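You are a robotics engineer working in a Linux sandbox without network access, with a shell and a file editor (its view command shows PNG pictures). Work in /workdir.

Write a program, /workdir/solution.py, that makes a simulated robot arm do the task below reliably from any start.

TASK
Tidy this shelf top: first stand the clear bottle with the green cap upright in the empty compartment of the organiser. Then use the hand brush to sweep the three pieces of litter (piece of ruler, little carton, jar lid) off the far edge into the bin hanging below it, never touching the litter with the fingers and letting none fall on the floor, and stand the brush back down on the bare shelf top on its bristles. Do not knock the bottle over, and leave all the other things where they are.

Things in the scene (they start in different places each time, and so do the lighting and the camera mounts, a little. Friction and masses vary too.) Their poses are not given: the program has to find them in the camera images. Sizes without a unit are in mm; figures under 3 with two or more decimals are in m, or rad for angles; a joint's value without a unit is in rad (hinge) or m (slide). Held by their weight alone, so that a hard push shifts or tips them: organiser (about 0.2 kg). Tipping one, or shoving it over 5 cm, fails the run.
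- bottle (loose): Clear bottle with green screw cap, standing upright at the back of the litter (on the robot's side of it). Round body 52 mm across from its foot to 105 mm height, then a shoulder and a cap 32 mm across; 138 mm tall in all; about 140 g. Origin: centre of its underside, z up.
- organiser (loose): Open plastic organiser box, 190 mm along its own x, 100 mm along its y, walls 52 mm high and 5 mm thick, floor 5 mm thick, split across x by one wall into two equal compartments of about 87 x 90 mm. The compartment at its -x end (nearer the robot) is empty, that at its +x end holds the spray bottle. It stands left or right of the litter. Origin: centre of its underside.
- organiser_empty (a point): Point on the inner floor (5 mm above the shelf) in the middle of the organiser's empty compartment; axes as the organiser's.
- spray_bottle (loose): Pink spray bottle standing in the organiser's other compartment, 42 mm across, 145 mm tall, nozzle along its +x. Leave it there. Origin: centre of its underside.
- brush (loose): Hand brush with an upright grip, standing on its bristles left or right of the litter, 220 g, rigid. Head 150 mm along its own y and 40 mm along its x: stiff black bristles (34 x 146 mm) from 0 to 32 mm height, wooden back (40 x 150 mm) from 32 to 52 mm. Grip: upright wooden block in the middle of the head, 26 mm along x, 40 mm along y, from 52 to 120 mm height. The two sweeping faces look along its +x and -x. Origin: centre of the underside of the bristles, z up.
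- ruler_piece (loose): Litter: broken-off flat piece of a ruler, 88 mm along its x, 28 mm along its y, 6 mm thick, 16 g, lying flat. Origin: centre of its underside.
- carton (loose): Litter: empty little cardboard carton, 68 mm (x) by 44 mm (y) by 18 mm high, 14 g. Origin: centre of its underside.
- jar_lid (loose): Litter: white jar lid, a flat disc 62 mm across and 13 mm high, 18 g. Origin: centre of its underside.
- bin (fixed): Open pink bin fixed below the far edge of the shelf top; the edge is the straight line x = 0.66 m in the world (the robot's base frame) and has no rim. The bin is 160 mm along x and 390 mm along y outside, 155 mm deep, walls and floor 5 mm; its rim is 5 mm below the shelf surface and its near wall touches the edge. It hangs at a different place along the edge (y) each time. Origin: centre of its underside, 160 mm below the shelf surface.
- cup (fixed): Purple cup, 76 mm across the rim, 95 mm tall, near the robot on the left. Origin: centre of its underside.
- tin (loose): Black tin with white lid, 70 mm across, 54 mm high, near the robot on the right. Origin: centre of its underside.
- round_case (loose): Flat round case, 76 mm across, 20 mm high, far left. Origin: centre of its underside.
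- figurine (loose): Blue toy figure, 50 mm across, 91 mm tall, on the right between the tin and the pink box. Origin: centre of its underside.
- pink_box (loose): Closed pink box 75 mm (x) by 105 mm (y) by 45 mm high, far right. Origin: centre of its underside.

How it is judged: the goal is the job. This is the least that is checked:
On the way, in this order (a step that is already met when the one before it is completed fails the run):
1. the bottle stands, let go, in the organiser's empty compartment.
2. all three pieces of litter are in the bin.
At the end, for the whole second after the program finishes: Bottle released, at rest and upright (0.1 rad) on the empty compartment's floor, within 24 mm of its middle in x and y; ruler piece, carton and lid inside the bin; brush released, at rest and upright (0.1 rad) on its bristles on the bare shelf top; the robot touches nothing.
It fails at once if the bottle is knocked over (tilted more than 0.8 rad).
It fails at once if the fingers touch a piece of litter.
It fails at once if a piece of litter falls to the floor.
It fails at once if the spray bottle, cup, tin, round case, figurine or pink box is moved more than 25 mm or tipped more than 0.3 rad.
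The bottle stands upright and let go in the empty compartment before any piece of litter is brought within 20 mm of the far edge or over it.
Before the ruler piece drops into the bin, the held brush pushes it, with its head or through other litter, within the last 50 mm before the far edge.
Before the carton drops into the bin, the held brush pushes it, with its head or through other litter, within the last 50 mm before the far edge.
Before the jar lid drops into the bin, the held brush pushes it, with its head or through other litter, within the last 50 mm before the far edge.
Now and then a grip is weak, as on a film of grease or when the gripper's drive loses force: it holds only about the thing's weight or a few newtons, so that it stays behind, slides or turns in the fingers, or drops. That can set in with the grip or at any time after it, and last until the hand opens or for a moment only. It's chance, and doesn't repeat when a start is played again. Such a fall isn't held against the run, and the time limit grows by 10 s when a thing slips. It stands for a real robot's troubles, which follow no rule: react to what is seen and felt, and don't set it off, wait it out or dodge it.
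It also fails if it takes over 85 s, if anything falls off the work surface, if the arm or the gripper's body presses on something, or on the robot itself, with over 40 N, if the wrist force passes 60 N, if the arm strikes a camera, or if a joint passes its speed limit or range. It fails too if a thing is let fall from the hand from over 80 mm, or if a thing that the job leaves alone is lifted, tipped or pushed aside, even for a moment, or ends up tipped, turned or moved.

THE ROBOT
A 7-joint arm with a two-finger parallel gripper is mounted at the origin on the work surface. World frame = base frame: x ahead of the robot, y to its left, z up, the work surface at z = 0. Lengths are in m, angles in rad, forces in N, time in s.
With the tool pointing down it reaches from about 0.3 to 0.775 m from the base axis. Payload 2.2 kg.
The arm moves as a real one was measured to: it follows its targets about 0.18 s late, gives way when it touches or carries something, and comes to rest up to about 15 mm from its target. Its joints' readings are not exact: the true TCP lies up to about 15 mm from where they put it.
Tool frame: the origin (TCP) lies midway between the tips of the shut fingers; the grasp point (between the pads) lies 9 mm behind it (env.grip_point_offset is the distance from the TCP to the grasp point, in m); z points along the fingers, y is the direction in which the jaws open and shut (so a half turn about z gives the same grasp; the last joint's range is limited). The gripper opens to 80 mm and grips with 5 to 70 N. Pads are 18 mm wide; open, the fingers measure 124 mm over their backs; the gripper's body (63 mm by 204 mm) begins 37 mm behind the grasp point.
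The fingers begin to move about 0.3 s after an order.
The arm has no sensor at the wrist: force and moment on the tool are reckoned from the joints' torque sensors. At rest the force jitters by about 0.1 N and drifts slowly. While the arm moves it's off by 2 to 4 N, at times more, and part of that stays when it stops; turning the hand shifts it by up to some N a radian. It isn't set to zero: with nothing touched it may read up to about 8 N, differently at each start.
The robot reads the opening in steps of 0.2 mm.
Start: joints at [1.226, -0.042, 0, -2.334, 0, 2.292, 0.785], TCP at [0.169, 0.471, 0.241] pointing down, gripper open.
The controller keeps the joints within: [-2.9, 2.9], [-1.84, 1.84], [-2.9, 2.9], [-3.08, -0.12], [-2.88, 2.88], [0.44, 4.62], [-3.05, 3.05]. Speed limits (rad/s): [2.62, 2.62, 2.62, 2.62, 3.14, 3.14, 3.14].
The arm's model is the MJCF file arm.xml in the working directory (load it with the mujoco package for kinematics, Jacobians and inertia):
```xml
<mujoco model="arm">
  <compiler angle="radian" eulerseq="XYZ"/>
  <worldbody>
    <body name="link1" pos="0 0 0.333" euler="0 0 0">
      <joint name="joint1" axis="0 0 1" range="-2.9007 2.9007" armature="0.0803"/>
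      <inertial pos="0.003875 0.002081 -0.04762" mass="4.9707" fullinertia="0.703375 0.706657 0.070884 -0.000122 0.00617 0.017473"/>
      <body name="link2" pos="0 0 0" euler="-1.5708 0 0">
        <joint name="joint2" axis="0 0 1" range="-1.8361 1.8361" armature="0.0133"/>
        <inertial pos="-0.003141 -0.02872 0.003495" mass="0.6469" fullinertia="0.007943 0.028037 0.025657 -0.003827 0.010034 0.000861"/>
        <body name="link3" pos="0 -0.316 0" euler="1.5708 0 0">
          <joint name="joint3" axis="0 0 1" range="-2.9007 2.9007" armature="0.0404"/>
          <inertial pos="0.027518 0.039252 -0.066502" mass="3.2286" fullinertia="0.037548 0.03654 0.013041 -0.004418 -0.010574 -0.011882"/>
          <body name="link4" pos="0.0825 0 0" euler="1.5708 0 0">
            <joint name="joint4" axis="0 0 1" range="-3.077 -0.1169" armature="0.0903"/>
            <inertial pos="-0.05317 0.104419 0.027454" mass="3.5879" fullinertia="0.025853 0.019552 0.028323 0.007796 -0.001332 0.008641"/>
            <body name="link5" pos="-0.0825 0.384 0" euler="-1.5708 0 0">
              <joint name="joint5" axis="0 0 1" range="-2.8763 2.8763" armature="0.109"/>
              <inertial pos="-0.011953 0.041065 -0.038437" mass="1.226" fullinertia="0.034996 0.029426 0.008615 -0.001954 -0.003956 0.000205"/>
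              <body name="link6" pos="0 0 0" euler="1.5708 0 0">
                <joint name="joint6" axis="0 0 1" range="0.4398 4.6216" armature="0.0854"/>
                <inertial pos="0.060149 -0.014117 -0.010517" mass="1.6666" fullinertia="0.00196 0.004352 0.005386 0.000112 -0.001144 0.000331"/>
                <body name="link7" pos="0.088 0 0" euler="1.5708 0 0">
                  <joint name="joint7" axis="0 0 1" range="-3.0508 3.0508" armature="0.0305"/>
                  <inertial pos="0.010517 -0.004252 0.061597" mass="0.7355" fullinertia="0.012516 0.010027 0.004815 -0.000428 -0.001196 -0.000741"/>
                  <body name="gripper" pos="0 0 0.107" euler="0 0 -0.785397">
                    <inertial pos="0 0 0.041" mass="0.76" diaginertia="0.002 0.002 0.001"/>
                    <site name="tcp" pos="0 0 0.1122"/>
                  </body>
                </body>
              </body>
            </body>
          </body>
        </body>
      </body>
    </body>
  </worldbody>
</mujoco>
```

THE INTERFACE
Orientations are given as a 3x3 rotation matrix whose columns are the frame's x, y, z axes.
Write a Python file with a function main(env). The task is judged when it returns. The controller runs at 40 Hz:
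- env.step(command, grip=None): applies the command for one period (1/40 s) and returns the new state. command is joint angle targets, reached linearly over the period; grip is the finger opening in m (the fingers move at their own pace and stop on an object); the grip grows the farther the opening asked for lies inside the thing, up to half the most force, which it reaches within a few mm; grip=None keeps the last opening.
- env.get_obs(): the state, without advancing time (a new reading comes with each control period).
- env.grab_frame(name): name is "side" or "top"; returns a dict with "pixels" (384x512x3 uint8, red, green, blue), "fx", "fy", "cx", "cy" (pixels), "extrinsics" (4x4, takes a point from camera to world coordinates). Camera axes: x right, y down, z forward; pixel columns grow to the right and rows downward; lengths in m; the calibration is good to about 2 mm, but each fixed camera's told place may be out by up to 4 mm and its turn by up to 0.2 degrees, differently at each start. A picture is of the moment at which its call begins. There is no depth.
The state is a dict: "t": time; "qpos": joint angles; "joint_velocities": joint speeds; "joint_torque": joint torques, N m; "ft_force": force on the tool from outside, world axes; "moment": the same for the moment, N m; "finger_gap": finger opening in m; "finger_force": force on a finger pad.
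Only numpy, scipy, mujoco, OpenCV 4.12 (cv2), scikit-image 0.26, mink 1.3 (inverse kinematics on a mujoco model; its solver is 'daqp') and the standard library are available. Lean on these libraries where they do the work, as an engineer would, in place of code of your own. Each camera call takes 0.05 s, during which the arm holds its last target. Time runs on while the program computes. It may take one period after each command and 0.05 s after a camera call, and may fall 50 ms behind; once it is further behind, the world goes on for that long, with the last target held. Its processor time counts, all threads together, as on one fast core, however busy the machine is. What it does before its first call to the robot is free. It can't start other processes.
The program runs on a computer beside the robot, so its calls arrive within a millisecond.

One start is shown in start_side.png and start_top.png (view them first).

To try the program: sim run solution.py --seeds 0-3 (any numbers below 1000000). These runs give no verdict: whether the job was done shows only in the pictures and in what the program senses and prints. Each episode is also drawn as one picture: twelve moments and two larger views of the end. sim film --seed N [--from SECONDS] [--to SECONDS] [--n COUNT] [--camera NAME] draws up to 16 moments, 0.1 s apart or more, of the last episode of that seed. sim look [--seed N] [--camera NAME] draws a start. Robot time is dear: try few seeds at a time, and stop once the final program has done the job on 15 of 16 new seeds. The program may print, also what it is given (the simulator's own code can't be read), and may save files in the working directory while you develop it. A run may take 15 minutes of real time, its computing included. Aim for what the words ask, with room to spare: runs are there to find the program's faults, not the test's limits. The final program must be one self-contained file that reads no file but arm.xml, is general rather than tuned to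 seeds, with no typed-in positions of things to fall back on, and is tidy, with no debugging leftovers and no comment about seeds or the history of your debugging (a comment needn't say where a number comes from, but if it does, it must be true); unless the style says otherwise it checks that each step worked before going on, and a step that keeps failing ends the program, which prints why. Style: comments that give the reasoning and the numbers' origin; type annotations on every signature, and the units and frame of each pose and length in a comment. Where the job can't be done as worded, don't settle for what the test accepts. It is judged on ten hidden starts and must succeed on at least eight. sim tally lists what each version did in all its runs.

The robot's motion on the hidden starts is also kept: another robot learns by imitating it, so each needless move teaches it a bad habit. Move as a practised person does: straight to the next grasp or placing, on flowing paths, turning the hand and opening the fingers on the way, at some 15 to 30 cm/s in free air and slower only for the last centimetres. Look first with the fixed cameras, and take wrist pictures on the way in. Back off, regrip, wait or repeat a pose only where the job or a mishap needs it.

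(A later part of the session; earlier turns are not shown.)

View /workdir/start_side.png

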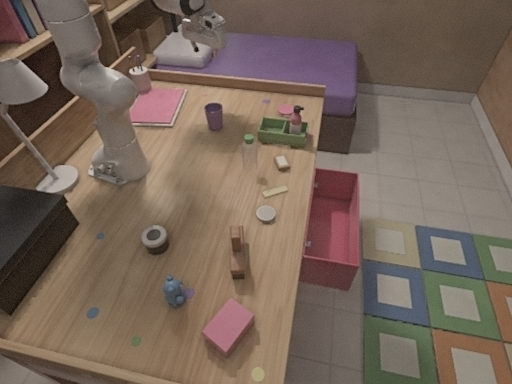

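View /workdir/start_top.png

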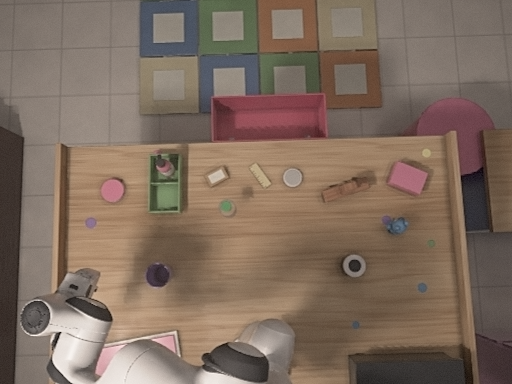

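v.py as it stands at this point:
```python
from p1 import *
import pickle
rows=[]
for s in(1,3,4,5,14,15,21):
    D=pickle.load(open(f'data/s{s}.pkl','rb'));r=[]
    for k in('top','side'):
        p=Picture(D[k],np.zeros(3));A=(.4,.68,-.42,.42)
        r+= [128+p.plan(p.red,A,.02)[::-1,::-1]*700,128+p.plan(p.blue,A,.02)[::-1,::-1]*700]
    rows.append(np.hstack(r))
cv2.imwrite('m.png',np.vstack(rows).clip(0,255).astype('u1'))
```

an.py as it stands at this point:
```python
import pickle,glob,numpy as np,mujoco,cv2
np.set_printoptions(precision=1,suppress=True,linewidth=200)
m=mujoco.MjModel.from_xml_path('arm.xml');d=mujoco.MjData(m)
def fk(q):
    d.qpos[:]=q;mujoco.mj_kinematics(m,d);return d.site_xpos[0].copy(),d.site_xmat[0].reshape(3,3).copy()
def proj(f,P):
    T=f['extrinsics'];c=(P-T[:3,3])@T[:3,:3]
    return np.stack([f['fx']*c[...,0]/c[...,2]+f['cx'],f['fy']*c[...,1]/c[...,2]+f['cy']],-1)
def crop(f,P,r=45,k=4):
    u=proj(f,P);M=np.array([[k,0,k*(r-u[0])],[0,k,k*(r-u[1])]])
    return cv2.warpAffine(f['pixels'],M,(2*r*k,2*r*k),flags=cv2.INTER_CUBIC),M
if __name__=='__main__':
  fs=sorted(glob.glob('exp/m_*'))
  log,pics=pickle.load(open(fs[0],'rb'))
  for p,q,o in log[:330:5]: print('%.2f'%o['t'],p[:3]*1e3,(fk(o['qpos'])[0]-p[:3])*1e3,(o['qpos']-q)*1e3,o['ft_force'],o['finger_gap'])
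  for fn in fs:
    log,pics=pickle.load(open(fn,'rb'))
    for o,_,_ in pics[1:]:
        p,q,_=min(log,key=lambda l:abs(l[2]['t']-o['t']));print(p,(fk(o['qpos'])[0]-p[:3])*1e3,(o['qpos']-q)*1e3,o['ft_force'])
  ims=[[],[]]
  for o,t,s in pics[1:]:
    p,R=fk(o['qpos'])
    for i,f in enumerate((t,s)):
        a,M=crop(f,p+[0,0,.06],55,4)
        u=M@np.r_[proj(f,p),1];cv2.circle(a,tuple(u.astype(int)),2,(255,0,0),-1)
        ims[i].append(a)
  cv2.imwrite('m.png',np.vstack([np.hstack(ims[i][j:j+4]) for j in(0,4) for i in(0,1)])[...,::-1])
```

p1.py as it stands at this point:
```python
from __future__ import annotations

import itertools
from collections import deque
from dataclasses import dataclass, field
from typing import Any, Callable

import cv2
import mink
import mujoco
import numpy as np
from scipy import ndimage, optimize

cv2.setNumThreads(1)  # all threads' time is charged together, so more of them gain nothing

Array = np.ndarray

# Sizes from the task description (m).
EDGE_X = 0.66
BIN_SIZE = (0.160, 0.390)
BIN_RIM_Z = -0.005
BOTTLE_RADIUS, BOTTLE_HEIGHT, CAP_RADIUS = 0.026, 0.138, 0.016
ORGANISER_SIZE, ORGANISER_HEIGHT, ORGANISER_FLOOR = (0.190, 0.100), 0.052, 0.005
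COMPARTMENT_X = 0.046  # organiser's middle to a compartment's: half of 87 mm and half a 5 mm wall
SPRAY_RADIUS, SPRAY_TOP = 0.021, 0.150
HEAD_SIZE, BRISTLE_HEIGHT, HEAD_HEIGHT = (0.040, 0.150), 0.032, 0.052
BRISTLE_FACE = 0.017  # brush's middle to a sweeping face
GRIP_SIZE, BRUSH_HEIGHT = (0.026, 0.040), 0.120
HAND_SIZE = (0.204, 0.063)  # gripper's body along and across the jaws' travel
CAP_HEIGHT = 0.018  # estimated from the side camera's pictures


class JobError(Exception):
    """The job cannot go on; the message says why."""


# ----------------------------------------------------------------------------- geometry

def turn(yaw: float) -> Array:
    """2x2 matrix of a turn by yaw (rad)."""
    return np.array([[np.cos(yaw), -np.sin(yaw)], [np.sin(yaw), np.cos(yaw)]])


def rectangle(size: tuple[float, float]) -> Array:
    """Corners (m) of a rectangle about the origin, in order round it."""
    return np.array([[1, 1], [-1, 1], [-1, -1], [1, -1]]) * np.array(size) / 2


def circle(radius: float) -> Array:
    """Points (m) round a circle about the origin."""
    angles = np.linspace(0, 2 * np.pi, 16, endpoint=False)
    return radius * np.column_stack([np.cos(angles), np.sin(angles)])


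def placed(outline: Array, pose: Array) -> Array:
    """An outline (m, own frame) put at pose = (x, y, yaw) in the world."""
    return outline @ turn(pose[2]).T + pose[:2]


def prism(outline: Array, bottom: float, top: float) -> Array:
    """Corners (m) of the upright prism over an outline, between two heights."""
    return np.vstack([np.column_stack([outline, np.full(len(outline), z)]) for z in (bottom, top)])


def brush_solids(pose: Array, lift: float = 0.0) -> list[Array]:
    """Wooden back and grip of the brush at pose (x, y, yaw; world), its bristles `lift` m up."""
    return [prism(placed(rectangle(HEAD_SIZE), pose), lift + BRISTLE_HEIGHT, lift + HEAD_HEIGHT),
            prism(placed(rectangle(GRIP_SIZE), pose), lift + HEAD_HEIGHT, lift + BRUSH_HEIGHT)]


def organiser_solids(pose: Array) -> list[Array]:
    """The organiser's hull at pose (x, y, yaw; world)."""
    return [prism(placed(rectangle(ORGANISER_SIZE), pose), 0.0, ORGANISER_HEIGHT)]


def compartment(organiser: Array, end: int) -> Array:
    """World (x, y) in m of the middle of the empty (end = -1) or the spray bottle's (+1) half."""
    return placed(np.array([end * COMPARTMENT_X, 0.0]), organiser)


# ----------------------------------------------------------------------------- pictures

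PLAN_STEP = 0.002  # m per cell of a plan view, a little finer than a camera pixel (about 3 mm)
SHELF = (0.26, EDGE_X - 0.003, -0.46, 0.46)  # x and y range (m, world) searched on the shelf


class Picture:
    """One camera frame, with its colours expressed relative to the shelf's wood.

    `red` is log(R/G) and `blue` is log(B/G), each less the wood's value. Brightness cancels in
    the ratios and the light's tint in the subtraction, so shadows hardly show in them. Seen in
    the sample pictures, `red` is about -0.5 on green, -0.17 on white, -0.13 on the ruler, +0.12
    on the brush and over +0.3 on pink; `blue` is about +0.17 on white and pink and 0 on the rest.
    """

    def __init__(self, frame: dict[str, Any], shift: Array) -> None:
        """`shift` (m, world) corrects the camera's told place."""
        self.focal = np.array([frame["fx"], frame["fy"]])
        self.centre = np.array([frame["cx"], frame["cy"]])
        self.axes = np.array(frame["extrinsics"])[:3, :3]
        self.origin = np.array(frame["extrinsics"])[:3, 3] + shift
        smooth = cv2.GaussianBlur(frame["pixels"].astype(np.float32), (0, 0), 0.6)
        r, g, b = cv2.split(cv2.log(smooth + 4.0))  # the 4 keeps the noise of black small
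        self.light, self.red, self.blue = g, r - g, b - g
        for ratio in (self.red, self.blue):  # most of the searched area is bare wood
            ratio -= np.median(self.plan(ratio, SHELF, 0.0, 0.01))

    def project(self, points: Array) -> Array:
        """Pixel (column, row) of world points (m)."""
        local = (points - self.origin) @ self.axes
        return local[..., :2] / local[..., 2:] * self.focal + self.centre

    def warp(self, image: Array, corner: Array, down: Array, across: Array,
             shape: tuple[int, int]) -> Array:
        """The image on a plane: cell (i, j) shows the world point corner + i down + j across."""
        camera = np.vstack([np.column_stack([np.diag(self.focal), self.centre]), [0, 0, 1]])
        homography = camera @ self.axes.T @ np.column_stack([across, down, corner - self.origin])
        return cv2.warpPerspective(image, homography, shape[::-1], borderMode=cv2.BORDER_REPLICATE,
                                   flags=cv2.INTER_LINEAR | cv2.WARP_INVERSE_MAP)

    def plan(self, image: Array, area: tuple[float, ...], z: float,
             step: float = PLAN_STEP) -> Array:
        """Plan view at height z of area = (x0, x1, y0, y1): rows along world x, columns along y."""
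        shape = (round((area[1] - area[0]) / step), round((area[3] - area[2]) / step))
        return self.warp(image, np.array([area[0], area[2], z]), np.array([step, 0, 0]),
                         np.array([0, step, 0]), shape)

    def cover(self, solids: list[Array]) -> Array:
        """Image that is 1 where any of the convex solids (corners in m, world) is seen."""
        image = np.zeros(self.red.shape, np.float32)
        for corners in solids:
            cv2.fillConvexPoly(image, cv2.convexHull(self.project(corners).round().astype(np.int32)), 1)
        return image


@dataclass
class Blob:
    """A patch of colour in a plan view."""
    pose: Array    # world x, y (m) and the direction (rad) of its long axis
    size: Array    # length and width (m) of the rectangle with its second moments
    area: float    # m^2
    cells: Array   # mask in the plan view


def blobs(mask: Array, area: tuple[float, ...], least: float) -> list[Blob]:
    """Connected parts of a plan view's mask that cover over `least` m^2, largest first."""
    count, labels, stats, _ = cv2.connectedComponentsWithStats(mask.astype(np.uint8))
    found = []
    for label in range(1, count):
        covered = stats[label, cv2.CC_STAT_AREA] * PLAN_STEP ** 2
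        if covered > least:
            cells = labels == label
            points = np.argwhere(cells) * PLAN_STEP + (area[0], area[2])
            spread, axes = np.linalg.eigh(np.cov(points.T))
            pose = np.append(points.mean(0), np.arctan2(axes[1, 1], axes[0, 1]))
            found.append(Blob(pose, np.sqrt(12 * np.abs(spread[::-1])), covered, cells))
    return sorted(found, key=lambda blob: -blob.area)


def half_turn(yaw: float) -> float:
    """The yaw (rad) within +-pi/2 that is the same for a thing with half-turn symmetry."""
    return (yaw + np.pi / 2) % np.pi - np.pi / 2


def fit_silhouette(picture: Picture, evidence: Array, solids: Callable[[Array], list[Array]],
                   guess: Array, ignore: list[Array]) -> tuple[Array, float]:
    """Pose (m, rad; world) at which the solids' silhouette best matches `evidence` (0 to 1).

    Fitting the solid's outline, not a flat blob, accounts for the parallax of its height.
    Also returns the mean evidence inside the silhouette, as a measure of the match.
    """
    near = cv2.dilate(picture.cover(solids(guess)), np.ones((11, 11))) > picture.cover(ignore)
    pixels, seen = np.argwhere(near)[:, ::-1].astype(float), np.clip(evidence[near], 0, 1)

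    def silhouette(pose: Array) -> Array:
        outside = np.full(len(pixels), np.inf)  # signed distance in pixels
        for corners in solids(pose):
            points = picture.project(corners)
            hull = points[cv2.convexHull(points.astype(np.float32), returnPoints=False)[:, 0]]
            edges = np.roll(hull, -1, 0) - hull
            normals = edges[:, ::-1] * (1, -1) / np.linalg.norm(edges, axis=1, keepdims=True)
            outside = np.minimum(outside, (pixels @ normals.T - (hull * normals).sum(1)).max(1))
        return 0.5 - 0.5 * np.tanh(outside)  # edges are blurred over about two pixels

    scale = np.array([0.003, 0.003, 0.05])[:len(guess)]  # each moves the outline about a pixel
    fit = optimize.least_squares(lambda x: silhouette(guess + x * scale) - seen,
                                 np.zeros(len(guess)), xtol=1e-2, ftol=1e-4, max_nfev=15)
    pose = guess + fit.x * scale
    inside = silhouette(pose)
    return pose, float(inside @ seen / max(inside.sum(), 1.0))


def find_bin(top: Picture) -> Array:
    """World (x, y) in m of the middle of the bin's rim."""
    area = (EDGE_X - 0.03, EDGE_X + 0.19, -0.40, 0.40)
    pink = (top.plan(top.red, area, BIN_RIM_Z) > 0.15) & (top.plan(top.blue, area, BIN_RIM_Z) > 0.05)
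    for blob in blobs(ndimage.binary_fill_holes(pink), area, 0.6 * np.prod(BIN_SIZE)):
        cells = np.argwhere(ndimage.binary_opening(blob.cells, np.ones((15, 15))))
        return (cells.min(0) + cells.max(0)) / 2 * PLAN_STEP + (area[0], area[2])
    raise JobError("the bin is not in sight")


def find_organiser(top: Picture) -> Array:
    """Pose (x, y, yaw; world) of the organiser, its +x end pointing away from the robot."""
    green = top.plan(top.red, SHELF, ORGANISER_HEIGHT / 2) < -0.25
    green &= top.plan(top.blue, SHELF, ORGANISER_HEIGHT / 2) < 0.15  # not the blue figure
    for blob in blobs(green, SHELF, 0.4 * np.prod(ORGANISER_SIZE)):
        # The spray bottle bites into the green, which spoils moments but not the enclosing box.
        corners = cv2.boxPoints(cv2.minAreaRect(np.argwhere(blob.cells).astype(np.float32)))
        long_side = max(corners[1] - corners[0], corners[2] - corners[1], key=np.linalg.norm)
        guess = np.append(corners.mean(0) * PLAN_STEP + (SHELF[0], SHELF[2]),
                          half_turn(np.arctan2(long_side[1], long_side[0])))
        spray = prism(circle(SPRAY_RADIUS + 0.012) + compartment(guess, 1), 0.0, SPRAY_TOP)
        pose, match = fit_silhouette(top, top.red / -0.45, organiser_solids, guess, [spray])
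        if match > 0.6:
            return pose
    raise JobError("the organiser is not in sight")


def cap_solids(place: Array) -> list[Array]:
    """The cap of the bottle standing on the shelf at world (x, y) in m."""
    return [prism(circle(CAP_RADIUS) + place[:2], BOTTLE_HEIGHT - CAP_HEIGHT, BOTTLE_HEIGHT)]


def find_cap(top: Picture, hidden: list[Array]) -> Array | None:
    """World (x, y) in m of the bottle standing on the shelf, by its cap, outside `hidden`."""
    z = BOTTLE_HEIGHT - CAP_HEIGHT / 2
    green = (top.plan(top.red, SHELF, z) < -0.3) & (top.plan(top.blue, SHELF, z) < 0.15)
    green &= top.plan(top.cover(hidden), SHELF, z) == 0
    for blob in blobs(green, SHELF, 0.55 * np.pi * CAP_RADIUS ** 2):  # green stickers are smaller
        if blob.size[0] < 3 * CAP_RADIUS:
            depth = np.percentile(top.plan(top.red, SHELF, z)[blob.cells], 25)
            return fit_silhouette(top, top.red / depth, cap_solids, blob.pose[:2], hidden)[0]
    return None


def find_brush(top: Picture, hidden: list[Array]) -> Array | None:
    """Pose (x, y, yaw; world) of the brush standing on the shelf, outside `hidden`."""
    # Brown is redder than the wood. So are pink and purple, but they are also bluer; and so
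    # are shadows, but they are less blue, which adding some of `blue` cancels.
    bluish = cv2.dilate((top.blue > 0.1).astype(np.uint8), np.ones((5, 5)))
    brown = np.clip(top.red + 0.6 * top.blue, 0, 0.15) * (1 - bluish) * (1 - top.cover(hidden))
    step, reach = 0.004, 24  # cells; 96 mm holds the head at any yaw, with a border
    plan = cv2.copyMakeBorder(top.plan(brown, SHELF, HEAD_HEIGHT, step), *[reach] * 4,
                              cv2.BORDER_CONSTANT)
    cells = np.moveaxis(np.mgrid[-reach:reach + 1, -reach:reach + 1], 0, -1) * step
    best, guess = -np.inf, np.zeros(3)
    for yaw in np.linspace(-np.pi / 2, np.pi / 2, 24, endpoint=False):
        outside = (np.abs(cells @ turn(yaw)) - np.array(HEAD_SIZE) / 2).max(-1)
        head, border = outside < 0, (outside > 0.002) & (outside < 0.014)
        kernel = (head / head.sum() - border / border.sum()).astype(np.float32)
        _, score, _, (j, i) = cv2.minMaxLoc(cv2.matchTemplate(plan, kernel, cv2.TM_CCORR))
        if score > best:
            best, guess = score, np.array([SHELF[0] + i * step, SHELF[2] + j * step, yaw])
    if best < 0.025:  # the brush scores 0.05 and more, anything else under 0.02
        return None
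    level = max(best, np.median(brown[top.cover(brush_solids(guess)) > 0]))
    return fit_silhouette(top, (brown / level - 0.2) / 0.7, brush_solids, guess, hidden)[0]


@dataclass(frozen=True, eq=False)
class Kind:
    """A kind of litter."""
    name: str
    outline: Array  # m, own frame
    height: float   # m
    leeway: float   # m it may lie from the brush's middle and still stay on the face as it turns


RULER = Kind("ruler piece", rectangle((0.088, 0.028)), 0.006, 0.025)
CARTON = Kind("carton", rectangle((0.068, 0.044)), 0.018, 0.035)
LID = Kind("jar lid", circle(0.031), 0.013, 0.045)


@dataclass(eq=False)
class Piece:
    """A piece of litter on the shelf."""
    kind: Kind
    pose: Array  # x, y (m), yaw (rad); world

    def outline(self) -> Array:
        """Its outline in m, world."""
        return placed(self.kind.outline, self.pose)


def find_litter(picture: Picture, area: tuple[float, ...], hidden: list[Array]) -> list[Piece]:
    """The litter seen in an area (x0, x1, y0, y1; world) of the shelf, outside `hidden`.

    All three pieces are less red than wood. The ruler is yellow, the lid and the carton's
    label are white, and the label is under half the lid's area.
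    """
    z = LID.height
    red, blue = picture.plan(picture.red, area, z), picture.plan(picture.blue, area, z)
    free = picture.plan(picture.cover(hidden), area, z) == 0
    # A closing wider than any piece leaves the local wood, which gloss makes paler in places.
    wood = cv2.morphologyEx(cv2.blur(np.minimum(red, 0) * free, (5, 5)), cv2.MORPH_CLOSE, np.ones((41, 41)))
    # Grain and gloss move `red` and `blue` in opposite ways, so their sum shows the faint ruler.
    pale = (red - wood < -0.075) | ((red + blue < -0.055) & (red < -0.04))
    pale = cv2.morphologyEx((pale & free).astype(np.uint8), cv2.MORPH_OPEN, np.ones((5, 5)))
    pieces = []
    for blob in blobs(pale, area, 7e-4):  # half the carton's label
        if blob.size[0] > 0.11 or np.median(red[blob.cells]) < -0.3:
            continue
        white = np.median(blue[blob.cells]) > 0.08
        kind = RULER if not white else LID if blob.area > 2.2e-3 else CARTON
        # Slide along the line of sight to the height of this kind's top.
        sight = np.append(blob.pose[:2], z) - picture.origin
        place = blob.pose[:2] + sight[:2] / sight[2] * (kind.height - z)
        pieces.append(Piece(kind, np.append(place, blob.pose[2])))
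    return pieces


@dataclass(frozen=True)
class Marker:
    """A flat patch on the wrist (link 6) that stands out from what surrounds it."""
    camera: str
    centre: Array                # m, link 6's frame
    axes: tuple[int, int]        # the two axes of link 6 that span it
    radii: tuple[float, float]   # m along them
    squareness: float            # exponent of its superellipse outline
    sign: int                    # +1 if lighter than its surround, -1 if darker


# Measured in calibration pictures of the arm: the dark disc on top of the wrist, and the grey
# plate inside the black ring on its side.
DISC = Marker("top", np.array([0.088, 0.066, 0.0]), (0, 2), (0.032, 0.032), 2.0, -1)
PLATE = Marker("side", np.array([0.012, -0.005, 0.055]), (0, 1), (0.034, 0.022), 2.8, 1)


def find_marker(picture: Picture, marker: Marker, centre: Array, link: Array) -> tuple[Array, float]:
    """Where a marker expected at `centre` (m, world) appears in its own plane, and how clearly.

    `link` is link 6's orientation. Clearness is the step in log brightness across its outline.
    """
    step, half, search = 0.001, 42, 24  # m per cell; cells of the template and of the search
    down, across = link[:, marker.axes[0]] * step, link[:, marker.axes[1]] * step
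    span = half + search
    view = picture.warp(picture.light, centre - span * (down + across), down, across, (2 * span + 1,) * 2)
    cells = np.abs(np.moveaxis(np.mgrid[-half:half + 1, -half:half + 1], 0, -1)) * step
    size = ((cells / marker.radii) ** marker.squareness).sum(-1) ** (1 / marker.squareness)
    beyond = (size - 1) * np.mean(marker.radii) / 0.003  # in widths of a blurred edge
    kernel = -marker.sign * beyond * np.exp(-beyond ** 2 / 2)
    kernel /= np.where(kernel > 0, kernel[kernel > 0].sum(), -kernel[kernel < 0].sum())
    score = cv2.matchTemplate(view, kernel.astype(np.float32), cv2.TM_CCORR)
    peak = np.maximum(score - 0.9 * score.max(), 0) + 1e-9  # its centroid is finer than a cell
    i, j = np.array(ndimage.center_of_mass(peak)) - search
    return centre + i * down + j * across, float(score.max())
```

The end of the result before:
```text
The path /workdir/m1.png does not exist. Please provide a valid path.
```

```bash
cd /workdir; cat > v.py <<'E'
from p1 import *
import pickle
np.set_printoptions(precision=2,suppress=True,linewidth=220)
for s in range(24):
    D=pickle.load(open(f'data/s{s}.pkl','rb'));r=[]
    top=Picture(D['top'],np.zeros(3));side=Picture(D['side'],np.zeros(3))
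    R=top.plan(top.red,SHELF,.026);B=top.plan(top.blue,SHELF,.026)
    bl=blobs((R<-.2)&(B<.15),SHELF,.004)[0]
    L=find_litter(top,(.49,.657,-.2,.2),[])
    print(s,np.percentile(R[bl.cells],[10,50,90]),'%.4f'%bl.area,end=' ')
    for p in sorted(L,key=lambda p:p.kind.name):
        for c in(top,side):
            A=(p.pose[0]-.006,p.pose[0]+.006,p.pose[1]-.006,p.pose[1]+.006)
            print(p.kind.name[:3],np.array([np.median(c.plan(i,A,p.kind.height)) for i in(c.red,c.blue)]),end=' ')
    print()
E
python v.py
```

```text
0 [-0.4  -0.38 -0.24] 0.0169 car [-0.17  0.16] car [-0.14  0.13] jar [-0.17  0.15] jar [-0.16  0.13] rul [-0.12 -0.02] rul [-0.11  0.  ] 
1 [-0.37 -0.34 -0.24] 0.0160 car [-0.14  0.18] car [-0.12  0.16] jar [-0.15  0.18] jar [-0.12  0.15] rul [-0.1   0.01] rul [-0.05 -0.01] 
2 [-0.4  -0.37 -0.24] 0.0166 car [-0.16  0.17] car [-0.14  0.15] jar [-0.16  0.18] jar [-0.15  0.16] rul [-0.11  0.01] rul [-0.1   0.05] 
3 [-0.39 -0.34 -0.24] 0.0157 car [-0.14  0.18] car [-0.13  0.17] jar [-0.14  0.17] jar [-0.14  0.16] rul [-0.1  0. ] rul [-0.09  0.01] 
4 [-0.39 -0.36 -0.24] 0.0160 car [-0.15  0.18] car [-0.13  0.16] jar [-0.16  0.16] jar [-0.14  0.15] rul [-0.11 -0.  ] rul [-0.1 -0. ] 
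5 [-0.37 -0.33 -0.24] 0.0157 car [-0.1   0.16] car [-0.08  0.13] jar [-0.13  0.16] jar [-0.11  0.13] rul [-0.08 -0.01] rul [-0.07  0.02] 
6 [-0.33 -0.29 -0.23] 0.0151 car [-0.13  0.11] car [-0.13  0.11] jar [-0.14  0.14] jar [-0.14  0.15] rul [-0.1  -0.02] rul [-0.1  -0.01] 
7 [-0.4  -0.36 -0.24] 0.0168 car [-0.16  0.19] car [-0.15  0.18] jar [-0.16  0.18] jar [-0.15  0.16] rul [-0.12  0.01] rul [-0.1   0.01] 
8 [-0.4  -0.37 -0.24] 0.0164 car [-0.15  0.15] car [-0.13  0.13] jar [-0.16  0.15] jar [-0.14  0.15] rul [-0.11 -0.01] rul [-0.09  0.  ] 
9 [-0.4  -0.37 -0.24] 0.0175 car [-0.16  0.16] car [-0.13  0.12] jar [-0.17  0.15] jar [-0.13  0.11] rul [-0.12 -0.02] rul [-0.09  0.  ] 
10 [-0.37 -0.34 -0.24] 0.0164 car [-0.13  0.16] car [-0.1   0.13] jar [-0.15  0.17] jar [-0.13  0.15] rul [-0.11  0.01] rul [-0.08  0.01] 
11 [-0.41 -0.37 -0.24] 0.0164 car [-0.17  0.14] car [-0.14  0.13] jar [-0.17  0.17] jar [-0.15  0.15] rul [-0.12 -0.  ] rul [-0.1   0.01] 
12 [-0.38 -0.34 -0.24] 0.0166 car [-0.15  0.15] car [-0.13  0.15] jar [-0.15  0.16] jar [-0.15  0.16] rul [-0.1  -0.01] rul [-0.1  0. ] 
13 [-0.31 -0.29 -0.22] 0.0146 car [-0.12  0.17] car [-0.11  0.14] jar [-0.14  0.16] jar [-0.13  0.15] rul [-0.09  0.  ] rul [-0.11  0.09] 
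14 [-0.36 -0.32 -0.23] 0.0155 car [-0.13  0.17] car [-0.12  0.17] jar [-0.13  0.15] jar [-0.13  0.16] rul [-0.08 -0.  ] rul [-0.07 -0.  ] 
15 [-0.31 -0.28 -0.22] 0.0136 car [-0.13  0.16] car [-0.12  0.16] jar [-0.13  0.15] jar [-0.13  0.16] rul [-0.09  0.  ] rul [-0.09 -0.  ] 
16 [-0.38 -0.35 -0.23] 0.0161 car [-0.13  0.18] car [-0.11  0.17] jar [-0.14  0.18] jar [-0.14  0.18] rul [-0.09  0.01] rul [-0.08  0.02] 
17 [-0.32 -0.28 -0.23] 0.0147 car [-0.14  0.15] car [-0.11  0.12] jar [-0.13  0.15] jar [-0.11  0.12] rul [-0.09 -0.01] rul [-0.06 -0.01] 
18 [-0.35 -0.32 -0.23] 0.0155 jar [-0.12  0.17] jar [-0.11  0.17] rul [-0.08  0.01] rul [-0.07  0.  ] 
19 [-0.35 -0.3  -0.23] 0.0153 car [-0.16  0.15] car [-0.15  0.16] jar [-0.15  0.16] jar [-0.15  0.16] rul [-0.11 -0.01] rul [-0.1  0. ] 
20 [-0.32 -0.28 -0.21] 0.0131 car [-0.14  0.19] car [-0.13  0.18] jar [-0.15  0.17] jar [-0.14  0.17] rul [-0.1  0. ] rul [-0.09  0.01] 
21 [-0.31 -0.27 -0.22] 0.0138 car [-0.14  0.13] car [-0.14  0.13] jar [-0.14  0.14] jar [-0.14  0.14] rul [-0.1  -0.01] rul [-0.08 -0.01] 
22 [-0.37 -0.33 -0.24] 0.0151 car [-0.13  0.17] car [-0.1   0.15] jar [-0.13  0.15] jar [-0.11  0.14] rul [-0.08 -0.02] rul [-0.07 -0.  ] 
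23 [-0.36 -0.33 -0.23] 0.0161 car [-0.13  0.16] car [-0.12  0.16] jar [-0.13  0.18] jar [-0.12  0.18] rul [-0.08  0.01] rul [-0.08  0.03]
```

```bash
cd /workdir; python - <<'E'
s=open('p1.py').read()
s=s.replace('''Seen in
    the sample pictures, `red` is about -0.5 on green, -0.17 on white, -0.13 on the ruler, +0.12
    on the brush and over +0.3 on pink; `blue` is about +0.17 on white and pink and 0 on the rest.
''','''In sample
    pictures `red` is -0.3 or less on green, about -0.14 on white, -0.1 on the ruler and +0.1 on
    the brush, and more on pink; `blue` is about +0.16 on white and pink and near 0 on the rest.
    The thresholds below lie about half way between such a value and the wood's.
''')
s=s.replace('''    green = top.plan(top.red, SHELF, ORGANISER_HEIGHT / 2) < -0.25
    green &= top.plan(top.blue, SHELF, ORGANISER_HEIGHT / 2) < 0.15  # not the blue figure
''','''    red, blue = (top.plan(ratio, SHELF, ORGANISER_HEIGHT / 2) for ratio in (top.red, top.blue))
    green = (red < -0.16) & (blue < 0.1)
''')
s=s.replace('''        pose, match = fit_silhouette(top, top.red / -0.45, organiser_solids, guess, [spray])
        if match > 0.6:
            return pose
''','''        return fit_silhouette(top, top.red / np.median(red[blob.cells]), organiser_solids, guess, [spray])
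''')
s=s.replace("guess: Array, ignore: list[Array]) -> tuple[Array, float]:","guess: Array, ignore: list[Array]) -> Array:")
s=s.replace("    Also returns the mean evidence inside the silhouette, as a measure of the match.\n","")
s=s.replace('''    pose = guess + fit.x * scale
    inside = silhouette(pose)
    return pose, float(inside @ seen / max(inside.sum(), 1.0))
''','''    return guess + fit.x * scale
''')
s=s.replace("hidden)[0]","hidden)")
s=s.replace("(top.plan(top.red, SHELF, z) < -0.3) & (top.plan(top.blue, SHELF, z) < 0.15)","(top.plan(top.red, SHELF, z) < -0.22) & (top.plan(top.blue, SHELF, z) < 0.1)")
a=s.index("    # A closing wider");b=s.index("    pale = cv2.morphologyEx((pale")
s=s[:a]+'''    # An opening wider than any piece leaves the local wood, which gloss makes whiter in places.
    whiteness = (blue - red) / 2
    gloss = cv2.morphologyEx(cv2.blur(np.maximum(whiteness, 0), (5, 5)), cv2.MORPH_OPEN, np.ones((41, 41)))
    # Grain and gloss move `red` and `blue` in opposite ways, so their sum shows the faint ruler.
    yellow = cv2.blur(red + blue, (3, 3)) < -0.04
    pale = (red < -0.035) & (yellow | (whiteness - gloss > 0.065))
'''+s[b:]
s=s.replace("np.median(red[blob.cells]) < -0.3","np.median(red[blob.cells]) < -0.22")
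s=s.replace("np.median(blue[blob.cells]) > 0.08","np.median(blue[blob.cells]) > 0.06")
s=s.replace('''    if best < 0.025:''','''    print('   best',best)\n    if best < 0.025:''')
open('p1.py','w').write(s)
E
OMP_NUM_THREADS=1 python tp.py | sed 's/array//g' > tp.log; grep -v best tp.log; grep best tp.log | awk '{printf "%.3f%s",$2,(NR%3?" ":" | ")}'; sed -i "/print('   best'/d" p1.py
```

View /workdir/m1.png

```text
0 0.07 [744. -29.] [ 526.9 -294.2   56.1  450.3   12.5  483.9  304.   250.3] rep [0.  0.  0.5 0.  0.  0.1 0.2 2. ]
     [('jar', ([ 529.4, -129.9])), ('rul', ([554. ,  -0.5])), ('car', ([556.9, 127.4]))] 3 [ 5.5 -1. ] [5.3 1.2] [5.5 0.3]
1 0.07 [738.  62.] [ 497.3 -287.7  176.8  421.8  -17.7  523.   296.4  176.6] rep [0.1 0.  0.  0.  0.  0.  0.1 4.3]
     [('jar', ([528.2, 142.3])), ('rul', ([559.7,  14. ])), ('car', ([ 551.7, -119.6]))] 3 [-4.9 12.9] [-5.  10.8] [-4.3 10.8]
2 0.07 [746. -28.] [ 482.9 -303.8 -188.1  455.8   48.6  488.5  297.5  -45.3] rep [0.1 0.1 0.5 0.1 0.  0.1 0.  5.6]
     [('jar', ([543.9,  11.1])), ('rul', ([536.1, 113.7])), ('car', ([ 545., -122.]))] 3 [2.1 0.5] [5.8 4.4] [ 2.4 -0.8]
3 0.07 [741. -39.] [ 511.7  281.9    1.   430.4   36.4  479.8 -291.3 -207.1] rep [0.1 0.  0.9 0.  0.  0.3 0.3 0.9]
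     [('jar', ([ 526.3, -113.7])), ('rul', ([528.8, 125. ])), ('car', ([561.7,  -0.9]))] 3 [-1.3 -0.3] [-1.8  1.2] [-0.8 -0.2]
4 0.08 [737.  -1.] [ 483.6  299.2  187.   446.6  110.1  478.7 -282.5  342.9] rep [0.  0.1 0.1 0.  0.  0.2 0.  4.8]
     [('jar', ([ 548.4, -112.5])), ('rul', ([542.3,  -2.2])), ('car', ([535.6, 113.9]))] 3 [-2.4  1.5] [-0.9  0.2] [-0.9 -0. ]
5 0.07 [739.  35.] [ 496.9  282.9  -50.7  431.7   -1.3  471.2 -306.8   84.4] rep [0.  0.  0.1 0.  0.  0.2 0.2 0.5]
     [('jar', ([558.9, 110.8])), ('rul', ([ 546.5, -128.2])), ('car', ([551.3,   8.9]))] 3 [-0.2  0.2] [-5.2  3.5] [ 0.  -2.1]
6 0.07 [740. -20.] [ 494.2 -294.7   94.9  421.4  -78.5  495.7  304.9 -568.7] rep [0.  0.  0.3 0.  0.1 0.  0.3 0.6]
     [('jar', ([553.8,  -1.2])), ('rul', ([ 549.5, -134.6])), ('car', ([528.9, 118.8]))] 3 [-3.1 -1.7] [-4.7 -4.8] [-3.3 -3.1]
7 0.07 [739.  47.] [ 490.5  290.  -278.4  449.8   74.7  524.7 -286.9 -292.5] rep [0.  0.  0.5 0.  0.  0.  0.3 2.4]
     [('jar', ([549.2, 121.2])), ('rul', ([ 533.9, -132.4])), ('car', ([525.1,  -1.7]))] 3 [ 1.2 -0.7] [ 1.6 -1.8] [ 1.  -2.3]
8 0.07 [742.  56.] [ 523.   307.1  -27.7  429.    22.1  496.1 -305.9 -367. ] rep [0.  0.  0.  0.  0.  0.6 0.5 3.1]
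     [('jar', ([ 561.5, -133.2])), ('rul', ([526.8,  -9.9])), ('car', ([550.8, 119.7]))] 4 [0.7 5.4] [1.5 4.4] [ -37.  -241.6] [0.7 4.3]
9 0.07 [745. -27.] [ 541.2 -309.3  209.2  435.4   55.1  524.9  300.   -99.3] rep [0.  0.  0.3 0.  0.  0.4 0.1 1.9]
     [('jar', ([567.1, 113.8])), ('rul', ([566.2,  12.1])), ('car', ([ 541.1, -114.4]))] 3 [8.8 1.7] [9.6 0.9] [ 7.3 -0.1]
10 0.07 [741. -40.] [ 530.2 -299.3  103.8  425.5   63.9  489.   293.8  251.6] rep [0.  0.  0.1 0.  0.1 0.1 0.4 3.6]
     [('jar', ([538.4, 126.5])), ('rul', ([ 533.9, -113.7])), ('car', ([545.8,  -5. ]))] 3 [ 2.3 -6.5] [ 1.  -5.6] [ 1.2 -7. ]
11 0.07 [735.   0.] [ 477.8  286.  -244.8  436.     2.4  473.6 -280.7 -227.9] rep [0.  0.  0.  0.  0.  0.1 0.2 0.8]
     [('jar', ([533.3,   1.4])), ('rul', ([553.8, 112.6])), ('car', ([ 559.6, -130. ]))] 3 [-5.3 -1.2] [-4.8 -2.6] [-4.6 -1.1]
12 0.07 [741.  56.] [ 479.5 -281.9   87.1  435.8  113.6  488.2  291.8 -635.2] rep [0.1 0.  1.6 0.1 0.  0.1 0.2 2.1]
     [('jar', ([ 552.7, -109.1])), ('rul', ([529.3,  12.4])), ('car', ([542.6, 117.8]))] 3 [3.9 3.2] [5.4 1.2] [6.6 0.2]
13 0.07 [743.  42.] [ 498.4  285.3   77.6  439.1  -98.8  472.3 -282.2 -315.3] rep [0.  0.  0.2 0.  0.1 0.2 0.7 3.5]
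     [('jar', ([557.6,  13.2])), ('rul', ([ 538.6, -114.2])), ('car', ([567., 114.]))] 3 [ 6.1 -0.3] [ 7.1 -1.1] [ 27.8 237.9]
14 0.07 [737. -12.] [ 520.9  304.7  163.2  425.3   42.4  516.6 -292.9  177. ] rep [ 0.1  0.   1.   0.   0.   0.2  0.2 10.9]
     [('jar', ([549.8,  -8.1])), ('rul', ([ 541.5, -110. ])), ('car', ([528.7, 113.8]))] 4 [-2.6  9.4] [-1.8  6.5] [  52.9 -334.7] [-1.5  6.8]
15 0.07 [737.  41.] [ 482.2  301.9  131.4  431.9  -67.7  491.9 -293.2  229.7] rep [0.  0.  0.2 0.  0.  0.1 0.3 4.4]
     [('jar', ([554.1,   9.3])), ('rul', ([ 537.8, -109.4])), ('car', ([533.4, 132.9]))] 3 [-1.   5.2] [-0.2  2.4] [-0.3  2.8]
16 0.07 [737. -12.] [ 498.   296.6  224.2  438.7  -92.   525.8 -311.9 -437. ] rep [0.  0.1 0.6 0.  0.  0.2 0.1 0.2]
     [('jar', ([ 561. , -132.3])), ('rul', ([551. , 119.6])), ('car', ([529. ,  -6.9]))] 3 [-2.1  2.1] [-0.2  0.1] [-1.1 -0.6]
17 0.08 [735. -39.] [ 495.4  292.4  -35.9  433.2   33.3  507.8 -284.3 -345.6] rep [0.2 0.  2.2 0.1 0.  0.2 0.3 5.3]
     [('jar', ([556.2,  12.9])), ('rul', ([534.8, 136.5])), ('car', ([ 526.8, -118.4]))] 3 [-4.4  7.8] [-3.3  6.4] [-3.1  5. ]
18 0.07 [740.  28.] [ 512.1 -295.3   68.6  443.3   46.6  485.8  309.7 -286.8] rep [0.  0.  0.3 0.1 0.  0.1 0.2 1.8]
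     [('jar', ([561.3,  -6.9])), ('rul', ([ 530.4, -117.2])), ('car', ([549.1, 125.4]))] 3 [-0.1 -1.8] [-0.6 -1.1] [ 1.2 -5.9]
19 0.07 [741.  57.] [ 486.1  295.2  171.1  435.9  -11.1  510.  -291.   371.6] rep [0.  0.  0.3 0.  0.  0.1 0.2 8.4]
     [('jar', ([541.1, 129.7])), ('rul', ([ 529.5, -128.1])), ('car', ([558.1,   5.5]))] 3 [0.4 7.4] [1.3 5.6] [0.8 4.4]
20 0.07 [741.  -6.] [ 542.3 -295.4 -239.   444.7 -133.2  505.3  289.3   59.2] rep [0.1 0.1 0.2 0.  0.  0.  0.4 9.3]
     [('jar', ([ 542.9, -123.8])), ('rul', ([553.5,  -2.3])), ('car', ([561.1, 108.7]))] 3 [-1.8  3.1] [-2.8  2.9] [-1.8  2.9]
21 0.07 [744.  16.] [ 489.6  307.2  -36.8  431.5  -77.6  480.3 -275.5 -421.3] rep [0.1 0.  0.  0.  0.  0.2 0.5 2.3]
     [('jar', ([546.6, 120.6])), ('rul', ([540.3,   4.3])), ('car', ([ 546.8, -113.4]))] 3 [ 4.7 10.4] [5.3 9.1] [5.8 8.5]
22 0.07 [739. -41.] [ 514.6  294.8  217.3  432.5 -105.2  525.7 -310.9   23.1] rep [0.1 0.  0.3 0.  0.1 0.1 0.1 3.7]
     [('jar', ([556.9, 122.7])), ('rul', ([ 540.2, -132. ])), ('car', ([551.3,  -4. ]))] 3 [ 1.2 -1.1] [ 1.4 -1.8] [ 1.6 -3.3]
23 0.07 [741.  14.] [ 487.7  298.6 -172.   437.4   44.7  482.7 -291.3 -183.1] rep [0.1 0.  0.9 0.  0.  0.3 0.4 2.5]
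     [('jar', ([551.2, 125.2])), ('rul', ([ 527. , -121.7])), ('car', ([562.3, -15.5]))] 3 [5.  3.1] [3.8 2.2] [4.8 0. ]
0.049 0.013 0.049 | 0.099 0.008 0.100 | 0.069 0.012 0.070 | 0.054 0.014 0.055 | 0.049 0.015 0.050 | 0.069 0.011 0.069 | 0.042 0.017 0.043 | 0.053 0.009 0.054 | 0.049 0.016 0.047 | 0.039 0.019 0.039 | 0.060 0.016 0.060 | 0.042 0.014 0.042 | 0.062 0.010 0.063 | 0.054 0.008 0.052 | 0.056 0.014 0.055 | 0.056 0.007 0.056 | 0.082 0.012 0.082 | 0.044 0.016 0.044 | 0.072 0.013 0.073 | 0.049 0.012 0.049 | 0.091 0.012 0.089 | 0.051 0.013 0.052 | 0.086 0.016 0.086 | 0.063 0.009 0.064 |
```

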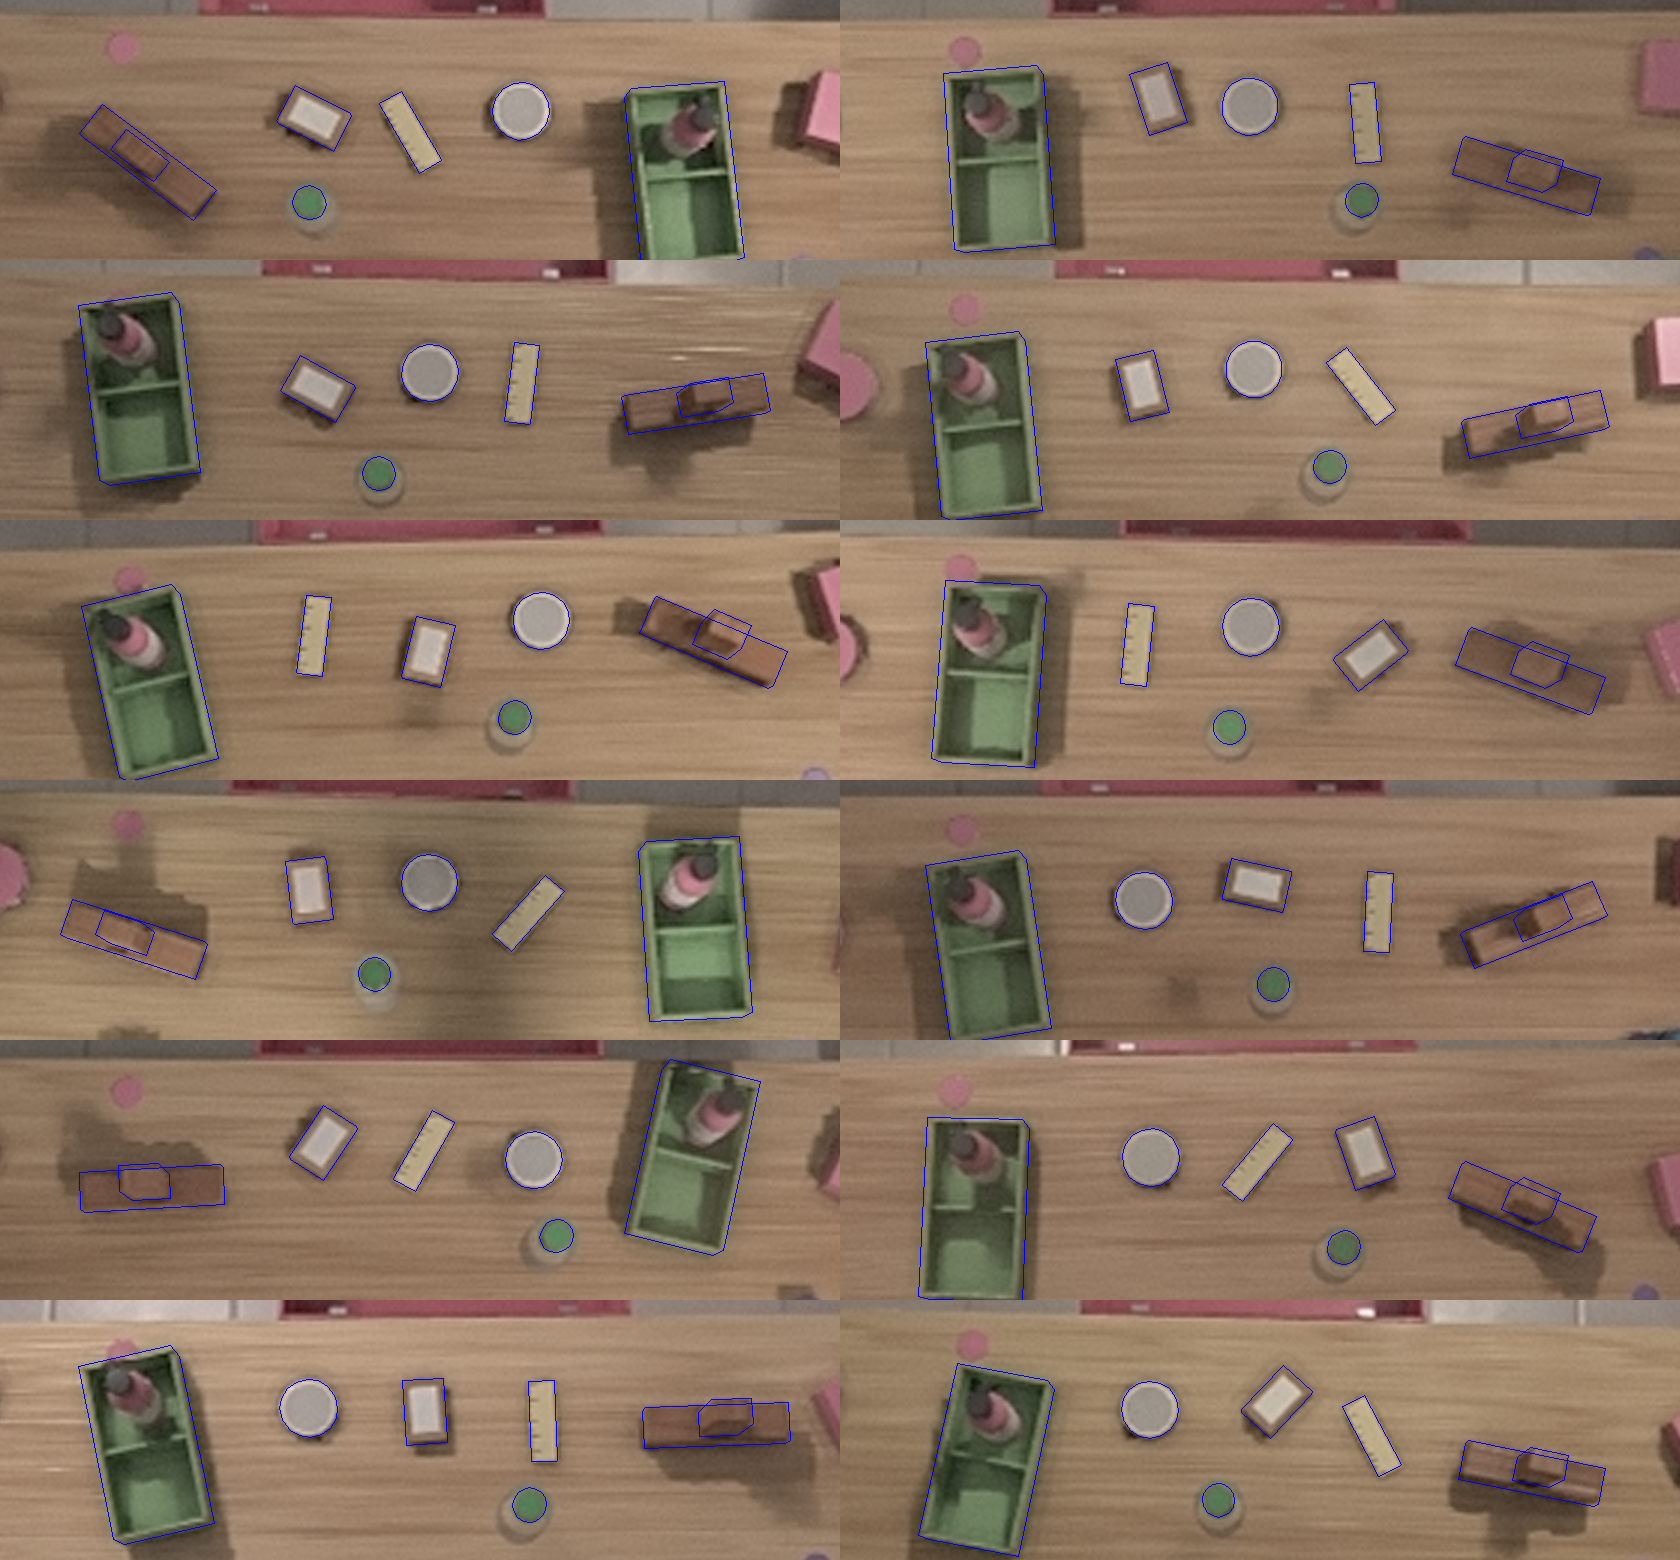

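```bash
cd /workdir; cat > cal.py <<'E'
from p1 import *
from an import m,d,fk,pickle,glob
np.set_printoptions(precision=1,suppress=True,linewidth=220)
def pads(pic,p,R,gap):
    best=[]
    u0=pic.project(p);k=6;r=30
    M=np.array([[k,0,k*(r-u0[0])],[0,k,k*(r-u0[1])]]);im=cv2.warpAffine(pic.light,M,(2*r*k,)*2,flags=cv2.INTER_CUBIC)
    t=np.zeros_like(im)
    for sg in(-1,1):
        P=np.array([p+R@[x,sg*(gap/2+y),z] for x in(-.009,.009) for y in(0,.007) for z in(0,-.012)])
        cv2.fillConvexPoly(t,cv2.convexHull((pic.project(P)@M[:,:2].T+M[:,2]).round().astype('i4')),1)
    t=cv2.GaussianBlur(t,(0,0),2)-cv2.GaussianBlur(t,(0,0),9)
    s=cv2.matchTemplate(-im,t[36:-36,36:-36],cv2.TM_CCORR);_,v,_,l=cv2.minMaxLoc(s)
    return (np.array(l)-36)/k
if __name__=='__main__':
  obs=[]
  for si,fn in enumerate(sorted(glob.glob('exp/m_*'))):
    log,pics=pickle.load(open(fn,'rb'))
    t,s=[Picture(f,np.zeros(3)) for f in pics[0][1:]]
    sh=np.array([EDGE_X+.08-find_bin(t)[0],0,0]);t=Picture(pics[0][1],sh)
    a,b=[[p for p in find_litter(c,(.48,.65,-.2,.2),[]) if p.kind is LID][0].pose[:2] for c in(t,s)];sh2=np.r_[a-b,0];print(sh*1e3,sh2*1e3)
    for i,(o,t,s) in enumerate(pics):
        t=Picture(t,sh);s=Picture(s,sh2);p,R=fk(o['qpos']);P=d.body('link6').xpos.copy();L=d.body('link6').xmat.reshape(3,3).copy()
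        r=[]
        for mk,c in((DISC,t),(PLATE,s)):
            e=P+L@mk.centre;f,sc=find_marker(c,mk,e,L);r+=[(f-e)*1e3,'%.2f'%sc]
            if mk is DISC and i or i in(1,2,3,4,7,8):obs.append((si,mk.camera,c,o['qpos'],c.project(f)))
        if i in(2,4,6,8):
            u=pads(s,p,R,o['finger_gap']);r.append(u);obs.append((si,'pad',s,o['qpos'],s.project(p)+u))
        print(p*1e3,*r)
  def res(x):
    r=[]
    for si,k,c,q,u in obs:
        y=x[6+si*10:16+si*10];p,R=fk(q+y[:7]*.004);P=d.body('link6').xpos;L=d.body('link6').xmat.reshape(3,3)
        w={'top':P+L@(DISC.centre+x[:3]*1e-3),'side':P+L@(PLATE.centre+x[3:6]*1e-3),'pad':p}[k]
        r.append((c.project(w+y[7:]*.003)-u)/(.5 if k=='pad' else .25))
    return np.r_[np.ravel(r),x[6:],x[:6]/20]
  s=optimize.least_squares(res,np.zeros(36));print(s.x[:6],np.sqrt(np.diag(np.linalg.inv(s.jac.T@s.jac)))[:6]);print(s.x[6:].reshape(3,10))
  for k in('top','side','pad'):print(k,np.array([s.fun[2*i:2*i+2] for i,o in enumerate(obs) if o[1]==k]).T)
E
python cal.py
```

```text
[-6.  0.  0.] [-3.7  0.4  0. ]
[169.1 470.8 242. ] [-0.9  0.5  0. ] 0.40 [-3.2 -8.9 -2.8] 0.28
[432.3   1.5 192.1] [-1.5 -0.3  0. ] 0.85 [ 0.3 -0.   2.2] 0.72
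[432.5   2.9 192.4] [-1.4 -0.4 -0. ] 0.88 [ 0.4 -0.   2.1] 0.74 [-1.5 -0.5]
[475.  296.  201.4] [-1.2  0.4 -0. ] 0.67 [-5.  -3.1 -0.3] 0.87
[513.1 299.6 202.4] [-1.2  0.5 -0. ] 0.66 [-5.2 -3.  -0.6] 0.88 [-2.8  1. ]
[ 474.6 -296.   202.3] [-1.5  0.3 -0. ] 0.94 [ 5.5 -3.4  6.8] 0.22
[ 512.3 -297.9  202.1] [-1.5  0.2 -0. ] 0.88 [ 5.1 -3.   6. ] 0.20 [ 0.5 -2.3]
[518.1  98.6 199.5] [-2.4  0.6  0. ] 0.64 [-2.8 -0.5  0.2] 0.92
[654.3 101.4 100.6] [-2.2  0.1 -0. ] 0.73 [-4.2 -0.7  1.7] 0.84 [-2.5 -1.2]
[2. 0. 0.] [-2.9 12.9  0. ]
[169.1 470.8 242. ] [-0.2  5.4  0. ] 0.59 [-2.2 -6.1  0.5] 0.46
[432.3   1.5 192.1] [-1.1  5.4  0. ] 0.95 [ 5.4 -0.   7.2] 0.76
[432.5   3.  192.4] [-1.2  5.5  0. ] 0.94 [5.4 0.  7.2] 0.77 [-1.2 -2.3]
[475.  296.  201.4] [-1.   4.9  0. ] 0.90 [-1.4 -0.9  1.2] 0.87
[513.1 299.6 202.4] [-1.2  5.4  0. ] 0.91 [-1.9 -1.1  1.1] 0.87 [-2.2 -0.5]
[ 474.6 -296.   202.3] [-1.6  7.3 -0.1] 0.86 [12.9 -8.  19.5] 0.12
[ 512.3 -297.9  202.1] [-1.8  7.5 -0.1] 0.80 [-0.7  0.4 16.2] 0.12 [ 1.  -5.7]
[518.1  98.6 199.5] [-2.1  5.5  0. ] 0.78 [0.6 0.1 3.5] 0.90
[654.3 101.4 100.6] [-2.9  5.6 -0. ] 0.77 [-3.2 -0.5  5.3] 0.84 [-2.7 -2.5]
[-4.  0.  0.] [-0.4  3.3  0. ]
[169.1 470.8 242. ] [ 4.4 -6.5 -0. ] 0.14 [ -3.8 -10.6   1.6] 0.60
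[432.3   1.5 192.1] [-0.6  0.4  0. ] 0.89 [ 1.7 -0.   3.9] 1.01
[432.5   3.  192.4] [-0.5  0.4  0. ] 0.92 [1.5 0.  3.7] 1.04 [-1.2 -0.7]
[475.  296.  201.4] [0.4 0.3 0. ] 0.78 [-2.9 -1.8  0.4] 1.07
[513.1 299.6 202.4] [0.3 0.4 0. ] 0.80 [-2.9 -1.7  0.2] 1.09 [-2.7  1.3]
[ 474.6 -296.   202.3] [-1.5  1.4 -0. ] 0.84 [ 7.6 -4.7  9.1] 0.26
[ 512.3 -297.9  202.1] [-1.4  1.1 -0. ] 0.82 [ 6.2 -3.6  7.9] 0.24 [ 0.5 -3. ]
[518.1  98.6 199.5] [-0.9  0.6  0. ] 0.75 [-0.7 -0.1  1.1] 1.12
[654.3 101.4 100.6] [-1.6 -0.2 -0. ] 0.75 [-2.9 -0.5  1.5] 1.02 [-2.7 -1.2]
[-0.1  1.6  6.4 -0.4 -1.4 -3.7] [0.9 1.7 0.8 0.5 0.8 0.7]
[[ 0.9  1.7  2.1 -1.3  0.5 -1.8 -0.  -0.6  0.2  0.8]
 [ 0.5  1.9  2.2 -2.4  0.9 -0.1 -0.  -0.1  2.5  1.5]
 [ 0.2  1.9  2.  -2.1  0.1 -1.1 -0.  -0.1  0.9  1.7]]
top [[ 0.8  0.7  0.7  0.7 -0.7 -1.4  1.  -0.4 -0.1  0.1 -1.4 -0.7  0.   0.  -0.8 -0.7  0.7  0.7 -0.4 -0.2  0.  -0.6  0.3 -0.8]
 [ 0.2  0.4  0.7  1.1  0.7  0.6 -1.1  1.3  0.2  0.  -0.9 -0.9  0.  -0.3 -1.9 -0.7  0.2  0.3 -0.1  0.1  0.2  0.3 -1.1  0.2]]
side [[ 1.   0.8  0.5  0.5  1.6  0.6 -1.7 -1.8 -1.9 -1.5 -0.5  0.7  0.4  0.5 -0.4 -0.7 -0.   0.1]
 [ 0.5  0.5 -1.1 -1.1 -1.   0.   2.   2.1 -1.1 -1.  -0.5  0.1  1.3  1.1 -0.3 -0.2 -0.7 -0.7]]
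pad [[-0.3  0.7 -0.8  0.1  0.4  0.7  0.2  1.2 -0.7  1.3 -0.9  0.9]
 [-0.3 -1.7  0.6  0.8  0.7 -0.4  2.7  1.2 -0.5 -2.5  1.3  0.8]]
```

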